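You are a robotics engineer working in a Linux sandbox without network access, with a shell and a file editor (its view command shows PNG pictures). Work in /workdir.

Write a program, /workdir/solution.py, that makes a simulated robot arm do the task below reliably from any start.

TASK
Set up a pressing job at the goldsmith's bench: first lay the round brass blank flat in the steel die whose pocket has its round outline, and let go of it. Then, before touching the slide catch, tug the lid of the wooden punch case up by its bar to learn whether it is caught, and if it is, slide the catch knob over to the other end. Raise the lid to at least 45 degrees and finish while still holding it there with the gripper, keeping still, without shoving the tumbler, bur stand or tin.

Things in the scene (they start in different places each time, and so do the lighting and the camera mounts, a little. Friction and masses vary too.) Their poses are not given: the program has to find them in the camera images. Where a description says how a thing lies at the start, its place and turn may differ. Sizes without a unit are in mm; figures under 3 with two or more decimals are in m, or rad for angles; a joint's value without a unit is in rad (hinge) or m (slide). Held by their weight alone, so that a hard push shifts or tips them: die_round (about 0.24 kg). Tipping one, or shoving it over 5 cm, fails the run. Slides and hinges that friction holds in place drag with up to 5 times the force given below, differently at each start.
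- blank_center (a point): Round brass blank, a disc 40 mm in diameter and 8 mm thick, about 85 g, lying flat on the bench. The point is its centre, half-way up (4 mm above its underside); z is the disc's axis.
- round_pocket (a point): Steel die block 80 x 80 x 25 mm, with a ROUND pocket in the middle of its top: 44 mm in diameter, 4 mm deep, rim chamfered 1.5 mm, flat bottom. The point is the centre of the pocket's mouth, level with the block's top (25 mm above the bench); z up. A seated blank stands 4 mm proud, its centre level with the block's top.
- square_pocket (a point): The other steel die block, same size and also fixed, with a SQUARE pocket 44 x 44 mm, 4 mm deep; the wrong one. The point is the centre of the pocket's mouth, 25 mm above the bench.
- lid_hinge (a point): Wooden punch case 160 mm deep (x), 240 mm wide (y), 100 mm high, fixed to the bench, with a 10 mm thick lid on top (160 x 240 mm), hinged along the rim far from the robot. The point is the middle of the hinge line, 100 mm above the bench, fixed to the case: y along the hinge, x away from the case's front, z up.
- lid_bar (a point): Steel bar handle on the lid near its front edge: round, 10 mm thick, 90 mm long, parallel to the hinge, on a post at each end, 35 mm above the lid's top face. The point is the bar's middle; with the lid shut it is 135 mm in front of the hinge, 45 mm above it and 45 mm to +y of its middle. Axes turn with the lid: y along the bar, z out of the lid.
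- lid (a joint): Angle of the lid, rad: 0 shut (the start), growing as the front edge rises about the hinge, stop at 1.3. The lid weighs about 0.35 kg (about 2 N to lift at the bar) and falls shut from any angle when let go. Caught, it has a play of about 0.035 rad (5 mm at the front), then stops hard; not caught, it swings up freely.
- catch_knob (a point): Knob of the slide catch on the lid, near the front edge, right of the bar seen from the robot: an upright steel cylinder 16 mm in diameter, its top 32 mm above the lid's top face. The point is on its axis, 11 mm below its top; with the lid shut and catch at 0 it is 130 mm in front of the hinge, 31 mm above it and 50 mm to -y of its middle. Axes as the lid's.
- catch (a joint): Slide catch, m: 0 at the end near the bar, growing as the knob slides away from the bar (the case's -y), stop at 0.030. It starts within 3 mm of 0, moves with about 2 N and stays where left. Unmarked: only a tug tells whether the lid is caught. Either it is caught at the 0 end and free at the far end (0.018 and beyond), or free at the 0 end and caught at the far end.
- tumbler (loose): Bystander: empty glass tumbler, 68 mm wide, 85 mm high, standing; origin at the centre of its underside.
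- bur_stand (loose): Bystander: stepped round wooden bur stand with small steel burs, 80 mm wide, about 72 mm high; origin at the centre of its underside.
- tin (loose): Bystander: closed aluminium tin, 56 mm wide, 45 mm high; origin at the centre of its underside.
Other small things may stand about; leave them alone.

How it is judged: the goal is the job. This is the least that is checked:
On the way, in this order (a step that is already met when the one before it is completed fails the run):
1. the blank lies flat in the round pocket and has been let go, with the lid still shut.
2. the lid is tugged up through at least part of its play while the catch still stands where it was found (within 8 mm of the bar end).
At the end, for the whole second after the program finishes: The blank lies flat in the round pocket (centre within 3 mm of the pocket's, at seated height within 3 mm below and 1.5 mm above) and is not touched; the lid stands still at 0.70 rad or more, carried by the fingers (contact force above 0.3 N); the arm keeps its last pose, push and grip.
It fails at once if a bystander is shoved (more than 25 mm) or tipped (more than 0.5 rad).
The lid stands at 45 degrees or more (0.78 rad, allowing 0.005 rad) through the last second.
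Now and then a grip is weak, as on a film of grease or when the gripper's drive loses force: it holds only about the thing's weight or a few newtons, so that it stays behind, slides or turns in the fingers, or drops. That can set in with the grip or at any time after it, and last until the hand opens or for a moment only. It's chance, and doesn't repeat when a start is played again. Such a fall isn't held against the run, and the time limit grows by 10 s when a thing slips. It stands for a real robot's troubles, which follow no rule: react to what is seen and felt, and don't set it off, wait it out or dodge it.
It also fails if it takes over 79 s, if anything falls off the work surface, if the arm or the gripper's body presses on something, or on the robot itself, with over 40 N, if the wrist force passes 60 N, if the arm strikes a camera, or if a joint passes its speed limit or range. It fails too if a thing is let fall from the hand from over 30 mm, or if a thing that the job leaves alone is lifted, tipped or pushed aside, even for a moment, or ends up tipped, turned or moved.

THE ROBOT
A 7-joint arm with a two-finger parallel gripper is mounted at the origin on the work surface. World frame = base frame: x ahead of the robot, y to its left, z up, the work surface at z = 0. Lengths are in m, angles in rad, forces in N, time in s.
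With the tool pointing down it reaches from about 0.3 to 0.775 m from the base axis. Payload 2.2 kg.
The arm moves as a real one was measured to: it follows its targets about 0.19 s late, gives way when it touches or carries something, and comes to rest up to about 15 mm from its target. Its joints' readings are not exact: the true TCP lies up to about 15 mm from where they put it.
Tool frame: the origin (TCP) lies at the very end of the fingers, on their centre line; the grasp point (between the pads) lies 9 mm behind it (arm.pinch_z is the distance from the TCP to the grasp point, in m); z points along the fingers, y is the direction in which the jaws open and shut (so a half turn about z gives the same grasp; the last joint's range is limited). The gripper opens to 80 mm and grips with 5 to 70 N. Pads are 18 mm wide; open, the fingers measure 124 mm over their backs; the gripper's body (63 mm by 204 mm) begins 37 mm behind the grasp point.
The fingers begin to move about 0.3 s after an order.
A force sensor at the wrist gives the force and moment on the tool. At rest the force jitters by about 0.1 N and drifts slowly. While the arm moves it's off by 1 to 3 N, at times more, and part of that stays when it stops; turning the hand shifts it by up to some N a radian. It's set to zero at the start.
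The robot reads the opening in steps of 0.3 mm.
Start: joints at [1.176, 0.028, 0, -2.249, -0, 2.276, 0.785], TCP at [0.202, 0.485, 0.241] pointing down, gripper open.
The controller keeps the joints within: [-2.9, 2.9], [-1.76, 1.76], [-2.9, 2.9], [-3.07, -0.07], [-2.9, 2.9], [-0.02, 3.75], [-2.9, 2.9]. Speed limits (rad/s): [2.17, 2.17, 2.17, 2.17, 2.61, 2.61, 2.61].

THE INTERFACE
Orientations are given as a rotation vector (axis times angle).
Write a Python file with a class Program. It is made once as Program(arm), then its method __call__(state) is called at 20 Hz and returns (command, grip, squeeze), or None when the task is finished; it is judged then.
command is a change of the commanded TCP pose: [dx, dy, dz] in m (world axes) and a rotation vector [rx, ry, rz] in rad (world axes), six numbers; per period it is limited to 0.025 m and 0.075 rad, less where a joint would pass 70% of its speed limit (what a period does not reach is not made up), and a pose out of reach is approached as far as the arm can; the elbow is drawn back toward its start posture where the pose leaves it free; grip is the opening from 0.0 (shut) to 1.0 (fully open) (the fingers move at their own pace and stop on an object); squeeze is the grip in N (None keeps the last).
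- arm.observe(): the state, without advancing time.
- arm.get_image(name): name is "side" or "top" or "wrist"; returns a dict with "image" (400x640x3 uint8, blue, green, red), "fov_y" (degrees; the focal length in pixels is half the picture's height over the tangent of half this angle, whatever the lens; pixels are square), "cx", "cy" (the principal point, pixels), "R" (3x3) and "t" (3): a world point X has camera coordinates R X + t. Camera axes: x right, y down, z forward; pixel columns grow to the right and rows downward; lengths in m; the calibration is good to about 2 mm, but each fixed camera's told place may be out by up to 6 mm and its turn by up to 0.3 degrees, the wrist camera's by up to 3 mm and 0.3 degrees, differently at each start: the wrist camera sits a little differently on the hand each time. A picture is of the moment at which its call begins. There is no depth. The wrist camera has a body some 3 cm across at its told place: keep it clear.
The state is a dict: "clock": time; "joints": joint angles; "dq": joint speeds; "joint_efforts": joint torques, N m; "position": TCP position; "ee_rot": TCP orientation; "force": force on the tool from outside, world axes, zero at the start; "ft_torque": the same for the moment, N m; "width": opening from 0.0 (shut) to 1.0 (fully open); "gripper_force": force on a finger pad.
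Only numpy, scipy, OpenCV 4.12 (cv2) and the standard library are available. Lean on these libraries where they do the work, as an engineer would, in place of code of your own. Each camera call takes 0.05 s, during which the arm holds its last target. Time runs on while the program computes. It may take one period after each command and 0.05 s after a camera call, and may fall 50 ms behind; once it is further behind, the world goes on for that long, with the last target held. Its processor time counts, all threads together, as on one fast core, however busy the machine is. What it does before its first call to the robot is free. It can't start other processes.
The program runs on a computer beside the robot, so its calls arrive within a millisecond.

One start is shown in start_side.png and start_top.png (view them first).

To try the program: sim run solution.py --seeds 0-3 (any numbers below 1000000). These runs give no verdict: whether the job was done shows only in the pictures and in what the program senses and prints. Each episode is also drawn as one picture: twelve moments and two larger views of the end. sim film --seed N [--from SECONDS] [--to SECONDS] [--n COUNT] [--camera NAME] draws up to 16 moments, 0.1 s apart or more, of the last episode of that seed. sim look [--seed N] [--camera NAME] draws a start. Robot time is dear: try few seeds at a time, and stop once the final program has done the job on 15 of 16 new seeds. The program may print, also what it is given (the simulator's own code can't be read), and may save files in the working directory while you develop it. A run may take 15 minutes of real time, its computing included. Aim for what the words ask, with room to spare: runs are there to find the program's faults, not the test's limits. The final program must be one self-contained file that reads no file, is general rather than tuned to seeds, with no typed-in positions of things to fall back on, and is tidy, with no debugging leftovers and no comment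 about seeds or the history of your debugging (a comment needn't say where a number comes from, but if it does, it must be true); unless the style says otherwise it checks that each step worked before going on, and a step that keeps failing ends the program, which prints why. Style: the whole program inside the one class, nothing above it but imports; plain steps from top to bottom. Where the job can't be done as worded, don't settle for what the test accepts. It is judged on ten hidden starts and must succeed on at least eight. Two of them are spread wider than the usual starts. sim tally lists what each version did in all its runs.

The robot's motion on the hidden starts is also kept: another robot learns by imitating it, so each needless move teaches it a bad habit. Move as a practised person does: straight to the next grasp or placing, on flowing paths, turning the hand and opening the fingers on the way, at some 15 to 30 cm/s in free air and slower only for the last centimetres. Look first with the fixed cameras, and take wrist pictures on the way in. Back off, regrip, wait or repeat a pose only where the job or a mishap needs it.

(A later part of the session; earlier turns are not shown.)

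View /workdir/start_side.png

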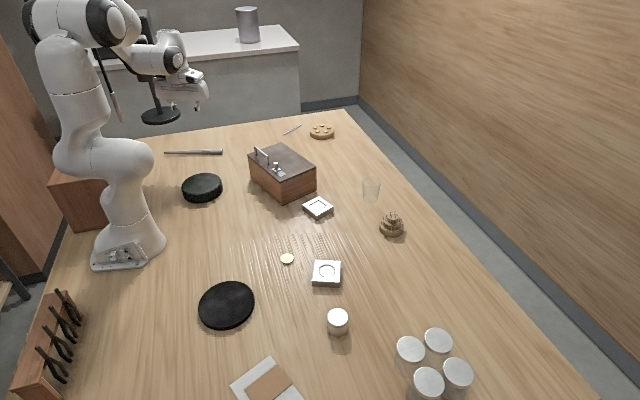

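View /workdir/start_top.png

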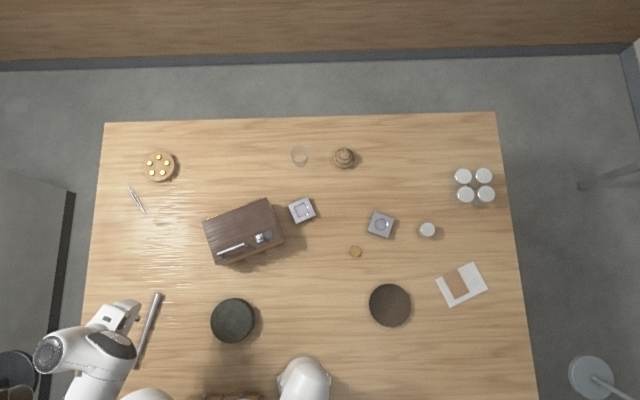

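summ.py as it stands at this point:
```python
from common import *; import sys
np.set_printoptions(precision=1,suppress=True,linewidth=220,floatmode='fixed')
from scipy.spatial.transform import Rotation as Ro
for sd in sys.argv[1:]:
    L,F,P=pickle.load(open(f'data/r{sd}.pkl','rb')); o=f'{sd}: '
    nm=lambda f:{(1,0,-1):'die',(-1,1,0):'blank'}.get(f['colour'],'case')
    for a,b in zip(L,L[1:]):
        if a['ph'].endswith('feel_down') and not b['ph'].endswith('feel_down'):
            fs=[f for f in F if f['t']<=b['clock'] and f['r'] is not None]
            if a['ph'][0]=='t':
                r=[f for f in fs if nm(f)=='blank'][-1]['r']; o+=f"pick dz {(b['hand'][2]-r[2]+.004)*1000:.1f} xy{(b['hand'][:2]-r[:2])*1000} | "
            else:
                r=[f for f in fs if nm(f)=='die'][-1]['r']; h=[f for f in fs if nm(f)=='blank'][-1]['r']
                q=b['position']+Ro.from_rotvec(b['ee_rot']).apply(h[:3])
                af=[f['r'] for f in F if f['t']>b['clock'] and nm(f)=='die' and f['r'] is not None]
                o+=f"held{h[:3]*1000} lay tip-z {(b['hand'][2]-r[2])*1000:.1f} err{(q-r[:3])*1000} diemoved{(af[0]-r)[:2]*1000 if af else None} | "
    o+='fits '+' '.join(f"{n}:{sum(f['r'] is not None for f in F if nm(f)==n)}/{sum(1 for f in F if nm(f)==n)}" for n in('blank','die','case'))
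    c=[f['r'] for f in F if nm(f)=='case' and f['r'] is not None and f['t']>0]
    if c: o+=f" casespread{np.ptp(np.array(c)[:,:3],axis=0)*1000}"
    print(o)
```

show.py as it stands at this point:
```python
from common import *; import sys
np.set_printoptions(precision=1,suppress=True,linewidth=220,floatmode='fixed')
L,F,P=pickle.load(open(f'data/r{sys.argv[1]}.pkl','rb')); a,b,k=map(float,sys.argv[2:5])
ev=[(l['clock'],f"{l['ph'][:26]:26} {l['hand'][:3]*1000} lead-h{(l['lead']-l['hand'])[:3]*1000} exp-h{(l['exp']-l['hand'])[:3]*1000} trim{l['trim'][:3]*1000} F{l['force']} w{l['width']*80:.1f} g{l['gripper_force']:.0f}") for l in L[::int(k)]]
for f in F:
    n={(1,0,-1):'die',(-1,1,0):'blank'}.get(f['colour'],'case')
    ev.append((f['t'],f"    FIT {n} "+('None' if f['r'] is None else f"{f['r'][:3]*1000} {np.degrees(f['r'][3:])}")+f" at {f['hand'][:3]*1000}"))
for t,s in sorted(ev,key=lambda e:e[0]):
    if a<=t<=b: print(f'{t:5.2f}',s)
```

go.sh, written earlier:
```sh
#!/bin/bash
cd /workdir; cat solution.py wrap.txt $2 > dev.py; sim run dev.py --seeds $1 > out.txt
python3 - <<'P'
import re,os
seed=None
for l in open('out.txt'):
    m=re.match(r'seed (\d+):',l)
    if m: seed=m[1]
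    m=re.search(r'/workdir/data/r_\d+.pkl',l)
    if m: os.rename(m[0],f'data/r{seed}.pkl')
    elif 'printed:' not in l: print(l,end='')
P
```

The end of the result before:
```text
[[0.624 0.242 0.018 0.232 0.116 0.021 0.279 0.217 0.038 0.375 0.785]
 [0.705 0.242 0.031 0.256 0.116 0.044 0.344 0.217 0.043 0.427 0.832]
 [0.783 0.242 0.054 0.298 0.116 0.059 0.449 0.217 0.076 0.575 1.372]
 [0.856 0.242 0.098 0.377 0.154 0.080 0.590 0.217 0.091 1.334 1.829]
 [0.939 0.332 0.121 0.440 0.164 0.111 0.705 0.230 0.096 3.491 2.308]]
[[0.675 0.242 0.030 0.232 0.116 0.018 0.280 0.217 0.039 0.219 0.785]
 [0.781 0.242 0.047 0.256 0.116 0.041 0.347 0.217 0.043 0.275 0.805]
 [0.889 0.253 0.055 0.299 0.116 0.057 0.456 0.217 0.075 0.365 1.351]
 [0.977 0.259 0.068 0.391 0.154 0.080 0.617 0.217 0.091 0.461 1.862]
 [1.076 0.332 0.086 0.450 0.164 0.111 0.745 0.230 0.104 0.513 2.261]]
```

```bash
cd /workdir && cat > fault3.txt <<'P'

B2=Program
class Program(B2):
    def __call__(s,st):
        r=B2.__call__(s,st)
        if r is not None and 2.7<st['clock']<2.92: return r[0]*0,r[1],r[2]
        return r
P
./go.sh 202; ./go.sh 136 fault3.txt; python3 summ.py 202 136; python3 show.py 136 2.5 7 4 | grep -v FIT; python3 show.py 202 2.5 7 4 | grep -v FIT
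```

```text
seed 202: ran (17.92 s, 0.27 s of it while the program computed)
  peaks (forces smoothed over 0.04 s; joint_speed as a share of its limit): {'wrist_N': 12.46, 'joint_speed': 0.36}
    Done: the blank is seated and the lid is held open.
    seat [0.9 1.6]
seed 202 drawn, picture: /workdir/pics/film_100_202.png
1 run
seed 136: ran (20.04 s, 0.29 s of it while the program computed)
  peaks (forces smoothed over 0.04 s; joint_speed as a share of its limit): {'wrist_N': 12.24, 'joint_speed': 0.33}
    Done: the blank is seated and the lid is held open.
    seat [1.5 1.5]
seed 136 drawn, picture: /workdir/pics/film_101_136.png
1 run
202: pick dz 0.7 xy[0.3 0.3] | held[ 0.2 -0.1 -1.8] lay tip-z 1.0 err[ 0.1 -0.7  2.8] diemoved[ 0.4 -0.4] | fits blank:17/17 die:15/15 case:6/6 casespread[1.6 2.8 1.8]
136: pick dz -1.2 xy[0.9 1.1] | held[ 0.3  0.4 -2.0] lay tip-z -1.0 err[ 0.8 -0.9  1.0] diemoved[ 0.1 -0.9] | fits blank:24/24 die:15/15 case:6/6 casespread[2.2 3.6 2.6]
 2.64 take_blank/swing           [476.6  93.4 225.0] lead-h[  -2.2 -102.8  -34.1] exp-h[-2.8 -6.3 -1.5] trim[-2.5  0.8  1.3] F[ 0.9  0.3 -0.2] w58.1 g0
 2.84 take_blank/swing           [477.2  41.8 212.8] lead-h[-10.0 -96.6 -49.9] exp-h[-1.3 -6.1 -4.8] trim[-2.6  1.0  1.4] F[-0.0 -1.7 -0.6] w58.1 g0
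 3.04 take_blank/swing           [473.8  16.7 205.3] lead-h[ -16.1 -108.6  -80.2] exp-h[ -1.0 -29.9 -18.7] trim[-2.6  0.9  1.2] F[-0.1  0.2  0.2] w58.1 g0
 3.24 take_blank/swing           [471.5  -2.7 190.9] lead-h[ -20.5 -110.1 -106.0] exp-h[ -5.7 -54.4 -33.8] trim[-2.8 -0.6  0.5] F[0.1 1.9 1.1] w58.1 g0
 3.49 take_blank/swing           [459.2 -51.0 143.9] lead-h[ -7.8 -84.0 -83.1] exp-h[ -3.5 -46.4 -33.2] trim[-3.0 -3.2 -0.7] F[-0.8 -0.5 -0.6] w58.1 g0
 3.74 take_blank/swing           [451.3 -76.8 100.8] lead-h[ -1.4 -58.7 -64.3] exp-h[ -0.7 -43.0 -29.4] trim[-3.1 -8.0 -2.9] F[0.4 0.3 0.3] w58.1 g0
 3.99 take_blank/feel_down       [447.9 -96.7  71.0] lead-h[  1.5 -38.1 -47.7] exp-h[  2.5 -37.7 -26.1] trim[ -2.6 -15.8  -5.8] F[ 0.1  0.0 -0.1] w58.1 g0
 4.29 take_blank/feel_down       [ 449.0 -112.2   47.0] lead-h[ -0.8 -21.4 -32.7] exp-h[  0.6 -22.7 -18.6] trim[ -2.0 -23.6  -9.0] F[ 0.5 -0.1 -0.3] w58.1 g0
 4.54 take_blank/feel_down       [ 448.7 -115.0   32.5] lead-h[ -0.7 -18.0 -24.2] exp-h[  0.1 -19.3 -14.1] trim[ -1.8 -28.7 -11.5] F[ 0.3 -0.1 -0.3] w58.1 g0
 4.79 take_blank/feel_down       [ 448.3 -118.3   23.5] lead-h[ -0.5 -14.2 -15.8] exp-h[ -0.2 -15.0 -12.6] trim[ -1.8 -32.3 -14.1] F[ 0.2 -0.6 -0.2] w58.1 g0
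 5.09 take_blank/feel_down       [ 447.9 -120.0   15.6] lead-h[ -0.2 -12.2  -7.8] exp-h[ -0.0 -12.7  -7.4] trim[ -1.8 -35.5 -17.4] F[ 0.3  0.4 -0.3] w58.1 g0
 5.34 take_blank/feel_down       [ 447.8 -121.9   12.2] lead-h[ -0.0 -10.3  -4.4] exp-h[ -0.0 -10.5  -4.4] trim[ -1.8 -38.3 -20.0] F[ 0.3  0.3 -0.3] w58.1 g0
 5.59 take_blank/feel_down       [ 447.7 -124.5   10.1] lead-h[-0.0 -7.6 -2.5] exp-h[ 0.1 -7.8 -2.4] trim[ -1.7 -41.0 -21.7] F[0.1 0.1 0.2] w58.1 g0
 5.89 take_blank/feel_down       [ 447.7 -127.6    9.2] lead-h[-0.1 -4.5 -1.6] exp-h[-0.0 -4.6 -1.5] trim[ -1.7 -44.3 -22.8] F[-0.1  0.3  0.2] w58.1 g0
 6.14 take_blank/feel_down       [ 447.4 -130.3    8.7] lead-h[ 0.1 -1.7 -4.8] exp-h[ 0.2 -1.8 -1.1] trim[ -1.6 -45.8 -23.5] F[ 0.2 -0.1 -0.1] w58.1 g0
 6.39 take_blank/feel_down       [ 447.7 -130.8    7.6] lead-h[-0.2 -1.2 -9.6] exp-h[-0.1 -1.3 -1.4] trim[ -1.6 -46.5 -24.0] F[-0.0 -0.1  0.0] w58.1 g0
 6.59 take_blank/feel_down       [ 448.4 -130.7    4.2] lead-h[ -0.8  -1.2 -11.0] exp-h[-0.8 -1.3 -1.8] trim[ -1.8 -47.1 -24.3] F[ 0.6 -0.1  0.2] w58.1 g0
 6.79 take_blank/close_fingers/w [ 448.6 -130.9    3.3] lead-h[-0.1  0.0  2.2] exp-h[-0.1  0.0  2.2] trim[ -1.8 -47.1 -23.8] F[ 0.3  0.3 -0.0] w58.1 g0
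 6.99 take_blank/close_fingers/w [ 449.4 -130.5    4.2] lead-h[-1.0 -0.4  1.3] exp-h[-1.0 -0.4  1.3] trim[ -2.1 -47.2 -23.0] F[ 0.1 -0.0 -0.1] w58.1 g0
 2.62 take_blank/swing           [479.7  95.7 192.1] lead-h[  -2.2 -107.4  -17.4] exp-h[-3.4 -6.9  0.1] trim[-2.3  1.5  0.7] F[-0.5 -0.2 -0.7] w58.1 g0
 2.82 take_blank/swing           [481.8  42.1 184.6] lead-h[ -12.9 -106.0  -21.0] exp-h[-2.9 -6.4 -1.3] trim[-2.5  1.7  0.8] F[-0.9  0.2 -0.5] w58.1 g0
 3.02 take_blank/swing           [477.5 -11.0 176.8] lead-h[ -22.9 -103.3  -26.1] exp-h[-2.0 -6.0 -3.4] trim[-2.6  2.0  0.8] F[-0.8  0.2 -0.0] w58.1 g0
 3.22 take_blank/swing           [467.6 -62.8 167.6] lead-h[-32.4 -99.4 -32.3] exp-h[-1.2 -6.0 -5.6] trim[-2.5  2.2  0.7] F[ 0.2 -0.3  0.5] w58.1 g0
 3.42 take_blank/swing           [ 453.1 -112.2  154.9] lead-h[-42.0 -94.5 -38.5] exp-h[-1.5 -6.7 -6.3] trim[-2.4  2.5  0.6] F[0.2 0.3 0.7] w58.1 g0
 3.62 take_blank/swing           [ 434.1 -158.9  139.3] lead-h[-49.6 -86.3 -47.1] exp-h[-2.3 -7.3 -6.6] trim[-2.2  2.7  0.4] F[-0.0 -0.0 -0.1] w58.1 g0
 3.82 take_blank/swing           [ 410.5 -202.9  120.5] lead-h[-45.7 -66.2 -53.6] exp-h[ -8.9 -16.5 -13.2] trim[-2.1  2.9  0.3] F[-0.7  0.3 -0.3] w58.1 g0
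 4.12 take_blank/swing           [ 376.3 -252.7   87.6] lead-h[-23.3 -34.9 -52.3] exp-h[-2.4 -6.2 -9.8] trim[-1.7  3.2 -0.1] F[-0.9 -0.8 -0.5] w58.1 g0
 4.37 take_blank/feel_down       [ 355.6 -275.4   57.7] lead-h[ -3.0 -11.1 -35.8] exp-h[ 2.8 -6.1 -7.4] trim[-0.9  2.8 -0.6] F[-1.4 -0.4 -0.1] w58.1 g0
 4.62 take_blank/feel_down       [ 350.8 -284.1   33.5] lead-h[  1.9  -1.6 -21.0] exp-h[ 2.1 -2.9 -6.9] trim[ 0.4  1.6 -1.1] F[-0.4 -0.3  0.3] w58.1 g0
 4.92 take_blank/feel_down       [ 353.5 -283.9   16.7] lead-h[ -0.6  -1.6 -11.4] exp-h[-0.8 -2.1 -0.7] trim[ 0.5  0.2 -0.6] F[ 0.1  0.4 -0.2] w58.1 g0
 5.17 take_blank/feel_down       [ 353.3 -284.8    9.9] lead-h[ -0.4  -0.6 -10.6] exp-h[-0.5 -0.8 -1.1] trim[ 0.1 -0.5 -0.4] F[-0.4  0.0  0.0] w58.1 g0
 5.42 take_blank/feel_down       [ 353.1 -285.1    4.3] lead-h[ -0.2  -0.3 -11.0] exp-h[-0.3 -0.3 -1.6] trim[-0.1 -0.7 -0.5] F[-0.5  0.2  0.1] w58.1 g0
 5.62 take_blank/close_fingers/w [ 353.2 -285.1    3.5] lead-h[0.0 0.1 2.0] exp-h[0.0 0.1 2.0] trim[-0.1 -0.7 -0.1] F[-0.6  0.3  0.1] w58.1 g0
 5.82 take_blank/close_fingers/w [ 353.5 -284.6    4.3] lead-h[-0.3 -0.5  1.2] exp-h[-0.3 -0.5  1.2] trim[-0.1 -0.8  0.6] F[-0.3  0.2 -0.1] w58.1 g0
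 6.02 take_blank/close_fingers/w [ 353.5 -284.7    5.2] lead-h[-0.3 -0.4  0.4] exp-h[-0.3 -0.4  0.4] trim[-0.3 -1.1  0.9] F[-0.1 -0.0 -0.1] w47.3 g0
 6.22 lay_blank/swing            [ 352.6 -285.8    5.3] lead-h[ 2.0  0.4 13.7] exp-h[0.7 0.7 0.3] trim[-0.1 -0.9  1.1] F[-0.3  0.2 -0.3] w38.7 g25
 6.42 lay_blank/swing            [ 353.0 -286.0    5.9] lead-h[27.8 -3.9 59.3] exp-h[0.7 0.8 2.5] trim[ 0.1 -0.6  1.2] F[-0.5  0.0 -1.2] w38.7 g25
 6.62 lay_blank/swing            [ 360.6 -287.5   17.4] lead-h[63.5 -7.0 79.4] exp-h[ 1.5  0.8 12.4] trim[-0.0 -0.5  1.6] F[-1.4 -0.1 -1.9] w38.7 g25
 6.82 lay_blank/swing            [ 383.9 -291.5   51.5] lead-h[91.0 -4.2 63.0] exp-h[ 4.7  1.2 14.8] trim[-0.2 -0.4  1.9] F[-1.1 -0.8 -1.2] w38.7 g25
```

```bash
cd /workdir && md5sum solution.py && awk 'length>120' solution.py; sim run solution.py --seeds 300-303 | grep -v printed:
```

```text
12a79d1c90843e4849495f1a0e109bca  solution.py
seed 300: ran (19.62 s, 0.38 s of it while the program computed)
  peaks (forces smoothed over 0.04 s; joint_speed as a share of its limit): {'wrist_N': 12.79, 'joint_speed': 0.35}
    Done: the blank is seated and the lid is held open.
seed 301: ran (16.86 s, 0.31 s of it while the program computed)
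  peaks (forces smoothed over 0.04 s; joint_speed as a share of its limit): {'wrist_N': 9.84, 'joint_speed': 0.43}
    Done: the blank is seated and the lid is held open.
seed 302: ran (24.47 s, 0.27 s of it while the program computed)
  peaks (forces smoothed over 0.04 s; joint_speed as a share of its limit): {'wrist_N': 18.21, 'joint_speed': 0.4}
    Lid: caught.
    Done: the blank is seated and the lid is held open.
seed 303: ran (17.05 s, 0.2 s of it while the program computed)
  peaks (forces smoothed over 0.04 s; joint_speed as a share of its limit): {'wrist_N': 12.9, 'joint_speed': 0.35}
    Done: the blank is seated and the lid is held open.
seed 300 drawn, picture: /workdir/pics/film_105_300.png
seed 301 drawn, picture: /workdir/pics/film_105_301.png
seed 302 drawn, picture: /workdir/pics/film_105_302.png
seed 303 drawn, picture: /workdir/pics/film_105_303.png
4 run
```

```bash
cd /workdir && sim run solution.py --seeds 304-307 | grep -v printed:
```

View /workdir/pics/film_105_302.png

```text
seed 304: ran (24.46 s, 0.26 s of it while the program computed)
  peaks (forces smoothed over 0.04 s; joint_speed as a share of its limit): {'wrist_N': 13.59, 'joint_speed': 0.46}
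    Lid: caught.
    Done: the blank is seated and the lid is held open.
seed 305: ran (18.16 s, 0.26 s of it while the program computed)
  peaks (forces smoothed over 0.04 s; joint_speed as a share of its limit): {'wrist_N': 12.65, 'joint_speed': 0.4}
    Done: the blank is seated and the lid is held open.
seed 306: ran (18.29 s, 0.54 s of it while the program computed)
  peaks (forces smoothed over 0.04 s; joint_speed as a share of its limit): {'wrist_N': 9.93, 'joint_speed': 0.42}
    Done: the blank is seated and the lid is held open.
seed 307: ran (17.45 s, 0.15 s of it while the program computed)
  peaks (forces smoothed over 0.04 s; joint_speed as a share of its limit): {'wrist_N': 11.59, 'joint_speed': 0.38}
    Done: the blank is seated and the lid is held open.
seed 304 drawn, picture: /workdir/pics/film_109_304.png
seed 305 drawn, picture: /workdir/pics/film_109_305.png
seed 306 drawn, picture: /workdir/pics/film_109_306.png
seed 307 drawn, picture: /workdir/pics/film_109_307.png
4 run
```

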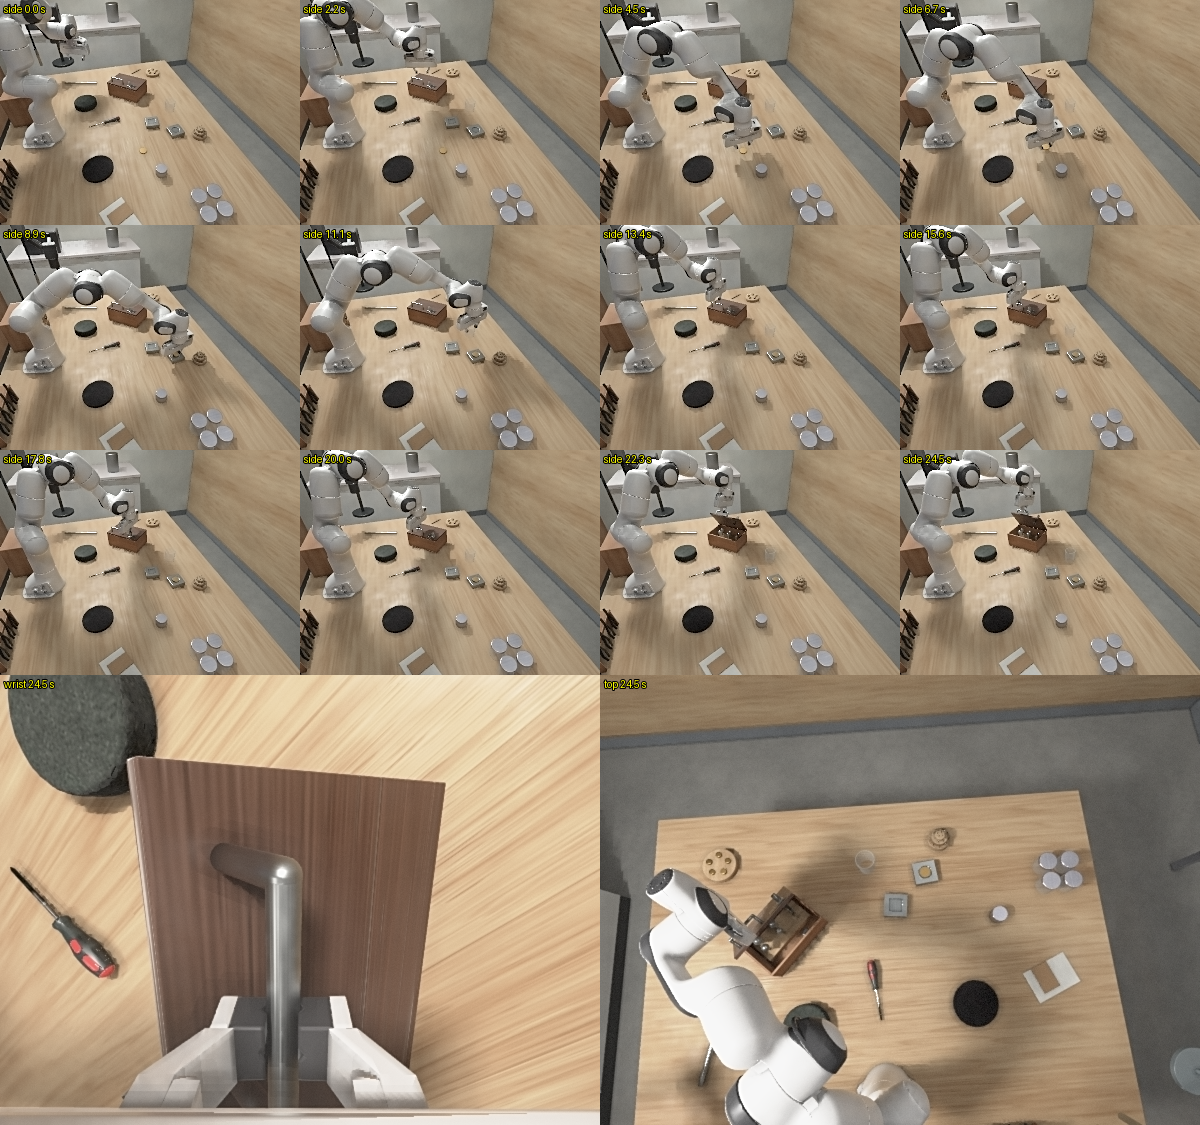

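```bash
cd /workdir && sim run solution.py --seeds 308-311 | grep -v printed:
```

```text
seed 308: ran (23.27 s, 0.28 s of it while the program computed)
  peaks (forces smoothed over 0.04 s; joint_speed as a share of its limit): {'wrist_N': 17.15, 'joint_speed': 0.46}
    Lid: caught.
    Done: the blank is seated and the lid is held open.
seed 309: ran (22.48 s, 0.23 s of it while the program computed)
  peaks (forces smoothed over 0.04 s; joint_speed as a share of its limit): {'wrist_N': 15.13, 'joint_speed': 0.36}
    Lid: caught.
    Done: the blank is seated and the lid is held open.
seed 310: ran (24.33 s, 0.13 s of it while the program computed)
  peaks (forces smoothed over 0.04 s; joint_speed as a share of its limit): {'wrist_N': 16.85, 'joint_speed': 0.4}
    Lid: caught.
    Done: the blank is seated and the lid is held open.
seed 311: ran (22.63 s, 0.28 s of it while the program computed)
  peaks (forces smoothed over 0.04 s; joint_speed as a share of its limit): {'wrist_N': 15.78, 'joint_speed': 0.44}
    Lid: caught.
    Done: the blank is seated and the lid is held open.
seed 308 drawn, picture: /workdir/pics/film_113_308.png
seed 309 drawn, picture: /workdir/pics/film_113_309.png
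seed 310 drawn, picture: /workdir/pics/film_113_310.png
seed 311 drawn, picture: /workdir/pics/film_113_311.png
4 run
```

```bash
cd /workdir && sim run solution.py --seeds 312-315 | grep -v printed:; sim tally; python3 - <<'P'
import cv2,glob,numpy as np
for k in(0,1):
    T=[]
    for sd in range(300+8*k,308+8*k):
        im=cv2.imread(glob.glob(f'pics/film_*_{sd}.png')[0])
        top=cv2.resize(im[810:1010,680:1060],None,fx=1.8,fy=1.8,interpolation=cv2.INTER_CUBIC)
        side=cv2.resize(im[470:590,975:1075],(300,360),interpolation=cv2.INTER_CUBIC)
        t=np.hstack([top,side]); cv2.putText(t,str(sd),(5,25),0,.8,(0,0,255),2); T.append(t)
    cv2.imwrite(f'pics/end{k}.png',np.vstack([np.hstack(T[2*r:2*r+2]) for r in range(4)]))
P
```

View /workdir/pics/end0.png

View /workdir/pics/end1.png

```text
seed 312: ran (17.94 s, 0.14 s of it while the program computed)
  peaks (forces smoothed over 0.04 s; joint_speed as a share of its limit): {'wrist_N': 11.1, 'joint_speed': 0.35}
    Done: the blank is seated and the lid is held open.
seed 313: ran (17.37 s, 0.27 s of it while the program computed)
  peaks (forces smoothed over 0.04 s; joint_speed as a share of its limit): {'wrist_N': 10.62, 'joint_speed': 0.39}
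    Done: the blank is seated and the lid is held open.
seed 314: ran (23.27 s, 0.27 s of it while the program computed)
  peaks (forces smoothed over 0.04 s; joint_speed as a share of its limit): {'wrist_N': 16.4, 'joint_speed': 0.39}
    Lid: caught.
    Done: the blank is seated and the lid is held open.
seed 315: ran (23.41 s, 0.31 s of it while the program computed)
  peaks (forces smoothed over 0.04 s; joint_speed as a share of its limit): {'wrist_N': 18.57, 'joint_speed': 0.35}
    Lid: caught.
    Done: the blank is seated and the lid is held open.
seed 312 drawn, picture: /workdir/pics/film_117_312.png
seed 313 drawn, picture: /workdir/pics/film_117_313.png
seed 314 drawn, picture: /workdir/pics/film_117_314.png
seed 315 drawn, picture: /workdir/pics/film_117_315.png
4 run
versions 1-4: 71 runs
version 5, dev.py: 2 runs, on seeds 5-6; peak wrist force 15 N, highest fall 0 mm, largest shift of a thing to be left alone 0 mm
version 6, dev.py: 4 runs, on seeds 7-10; peak wrist force 18 N, highest fall 1 mm, largest shift of a thing to be left alone 0 mm
version 7, dev.py: 6 runs, on seeds 11-16; peak wrist force 16 N, highest fall 59 mm, largest shift of a thing to be left alone 0 mm
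version 8, dev.py: 3 runs, on seeds 17-19; peak wrist force 17 N, highest fall 0 mm, largest shift of a thing to be left alone 0 mm
version 9, dev.py: 4 runs, on seeds 108,114,137,139; peak wrist force 24 N, highest fall 0 mm, largest shift of a thing to be left alone 0 mm
version 10, dev.py: 1 runs, on seeds 114; peak wrist force 16 N, highest fall 0 mm, largest shift of a thing to be left alone 0 mm
version 11, dev.py: 3 runs, on seeds 105,122,132; peak wrist force 20 N, highest fall 41 mm, largest shift of a thing to be left alone 0 mm
version 12, solution.py: 4 runs, on seeds 200-203; peak wrist force 16 N, highest fall 1 mm, largest shift of a thing to be left alone 0 mm
version 13, dev.py: 1 runs, on seeds 202; peak wrist force 15 N, highest fall 2 mm, largest shift of a thing to be left alone 0 mm
version 14, dev.py: 1 runs, on seeds 202; peak wrist force 12 N, highest fall 0 mm, largest shift of a thing to be left alone 0 mm
version 15, dev.py: 1 runs, on seeds 136; peak wrist force 12 N, highest fall 1 mm, largest shift of a thing to be left alone 0 mm
version 16, solution.py as it stands: 16 runs, on seeds 300-315; peak wrist force 19 N, highest fall 0 mm, largest shift of a thing to be left alone 0 mm
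```

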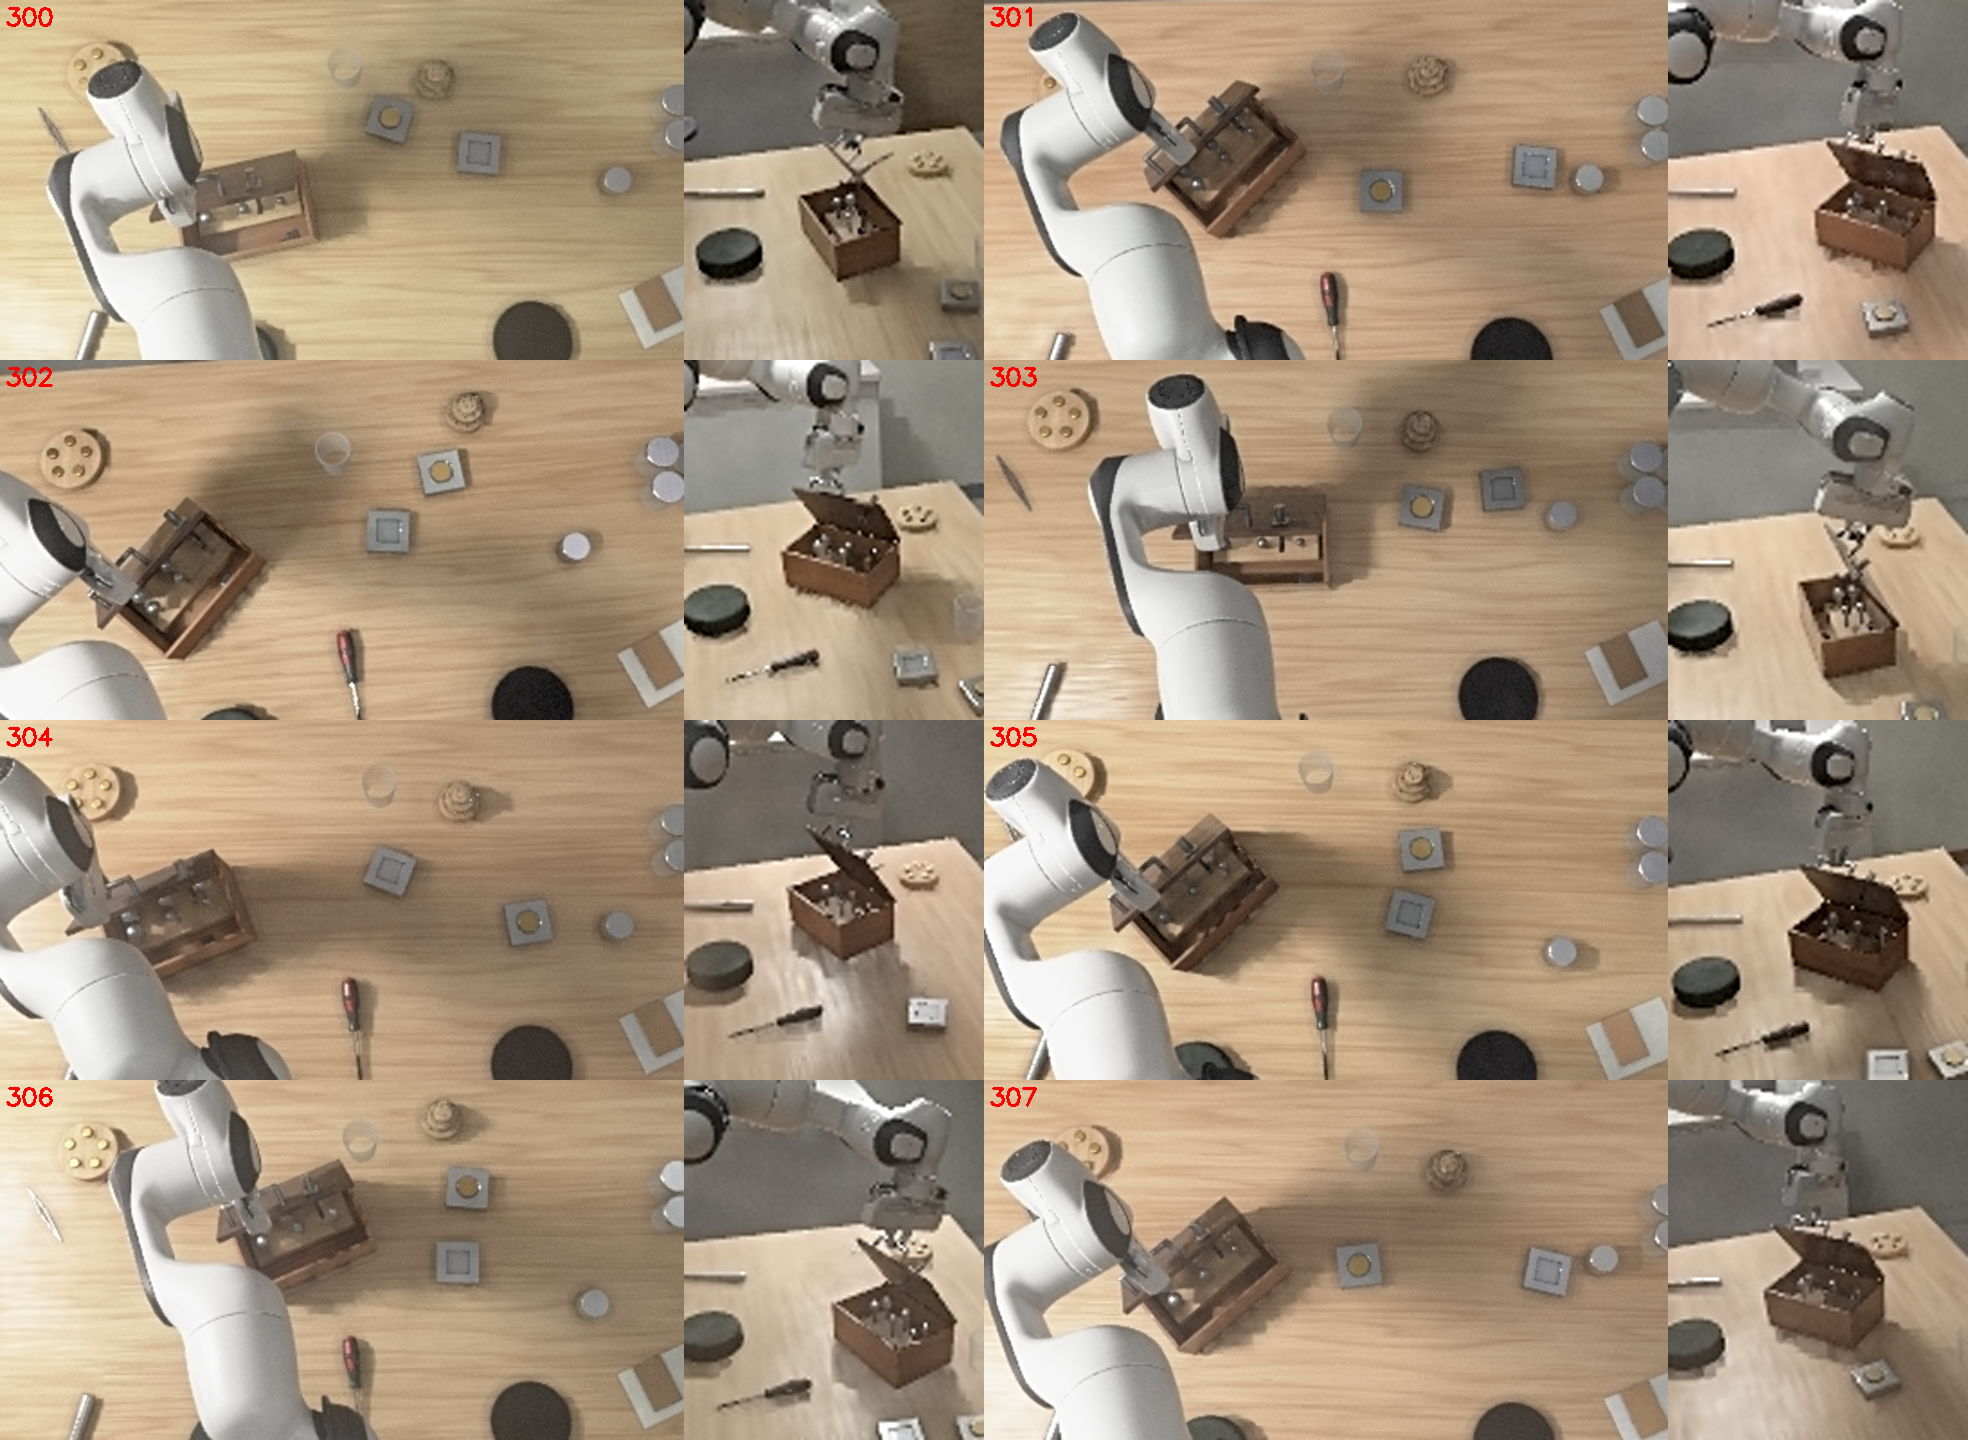

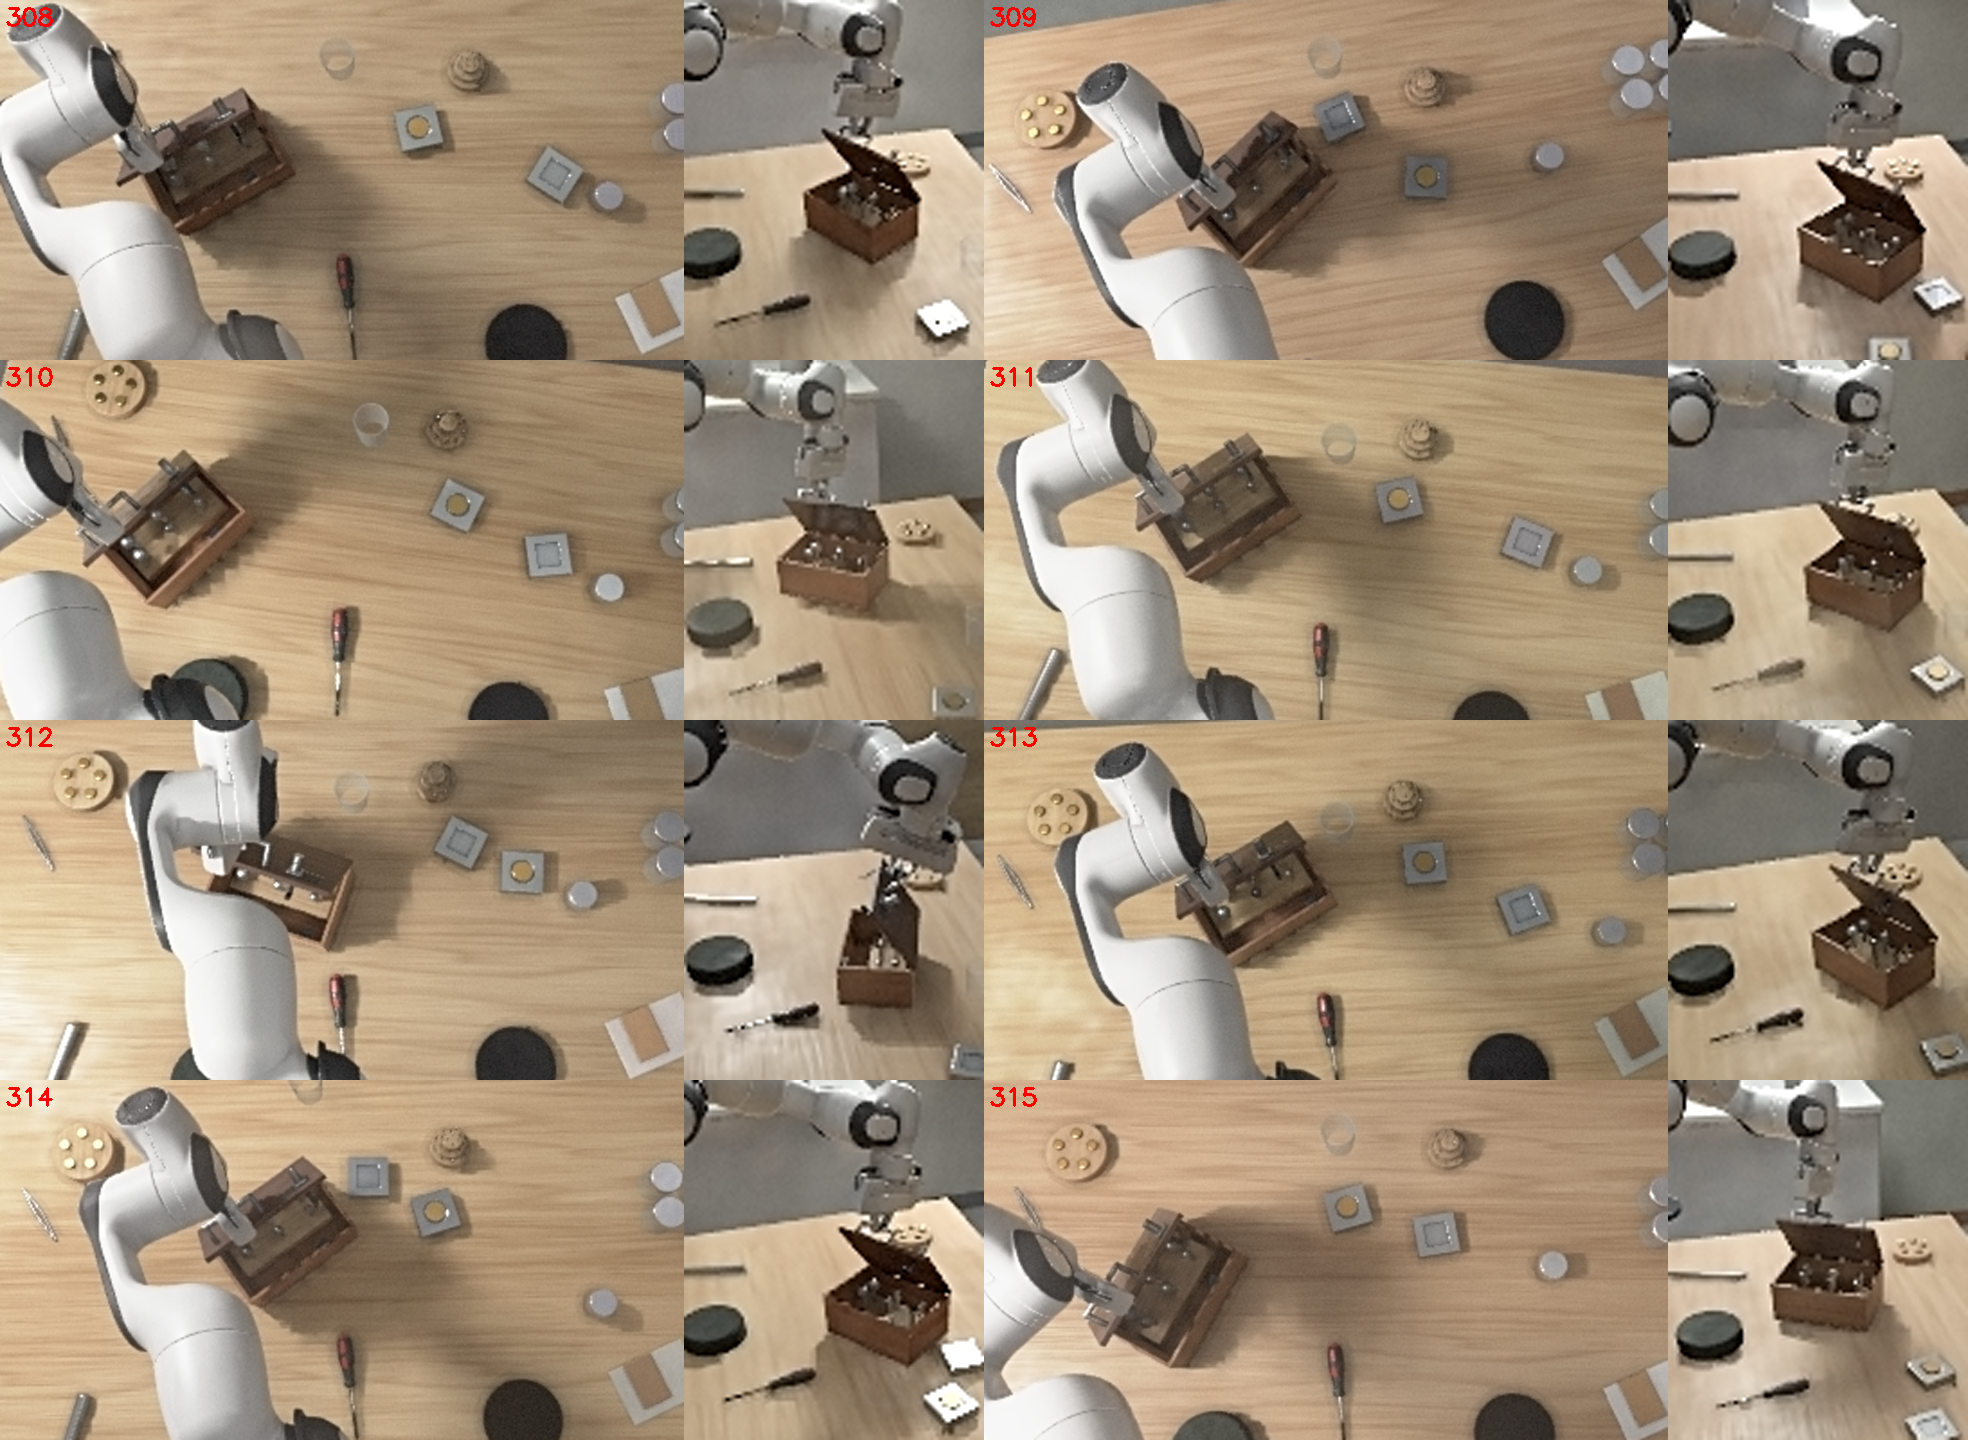

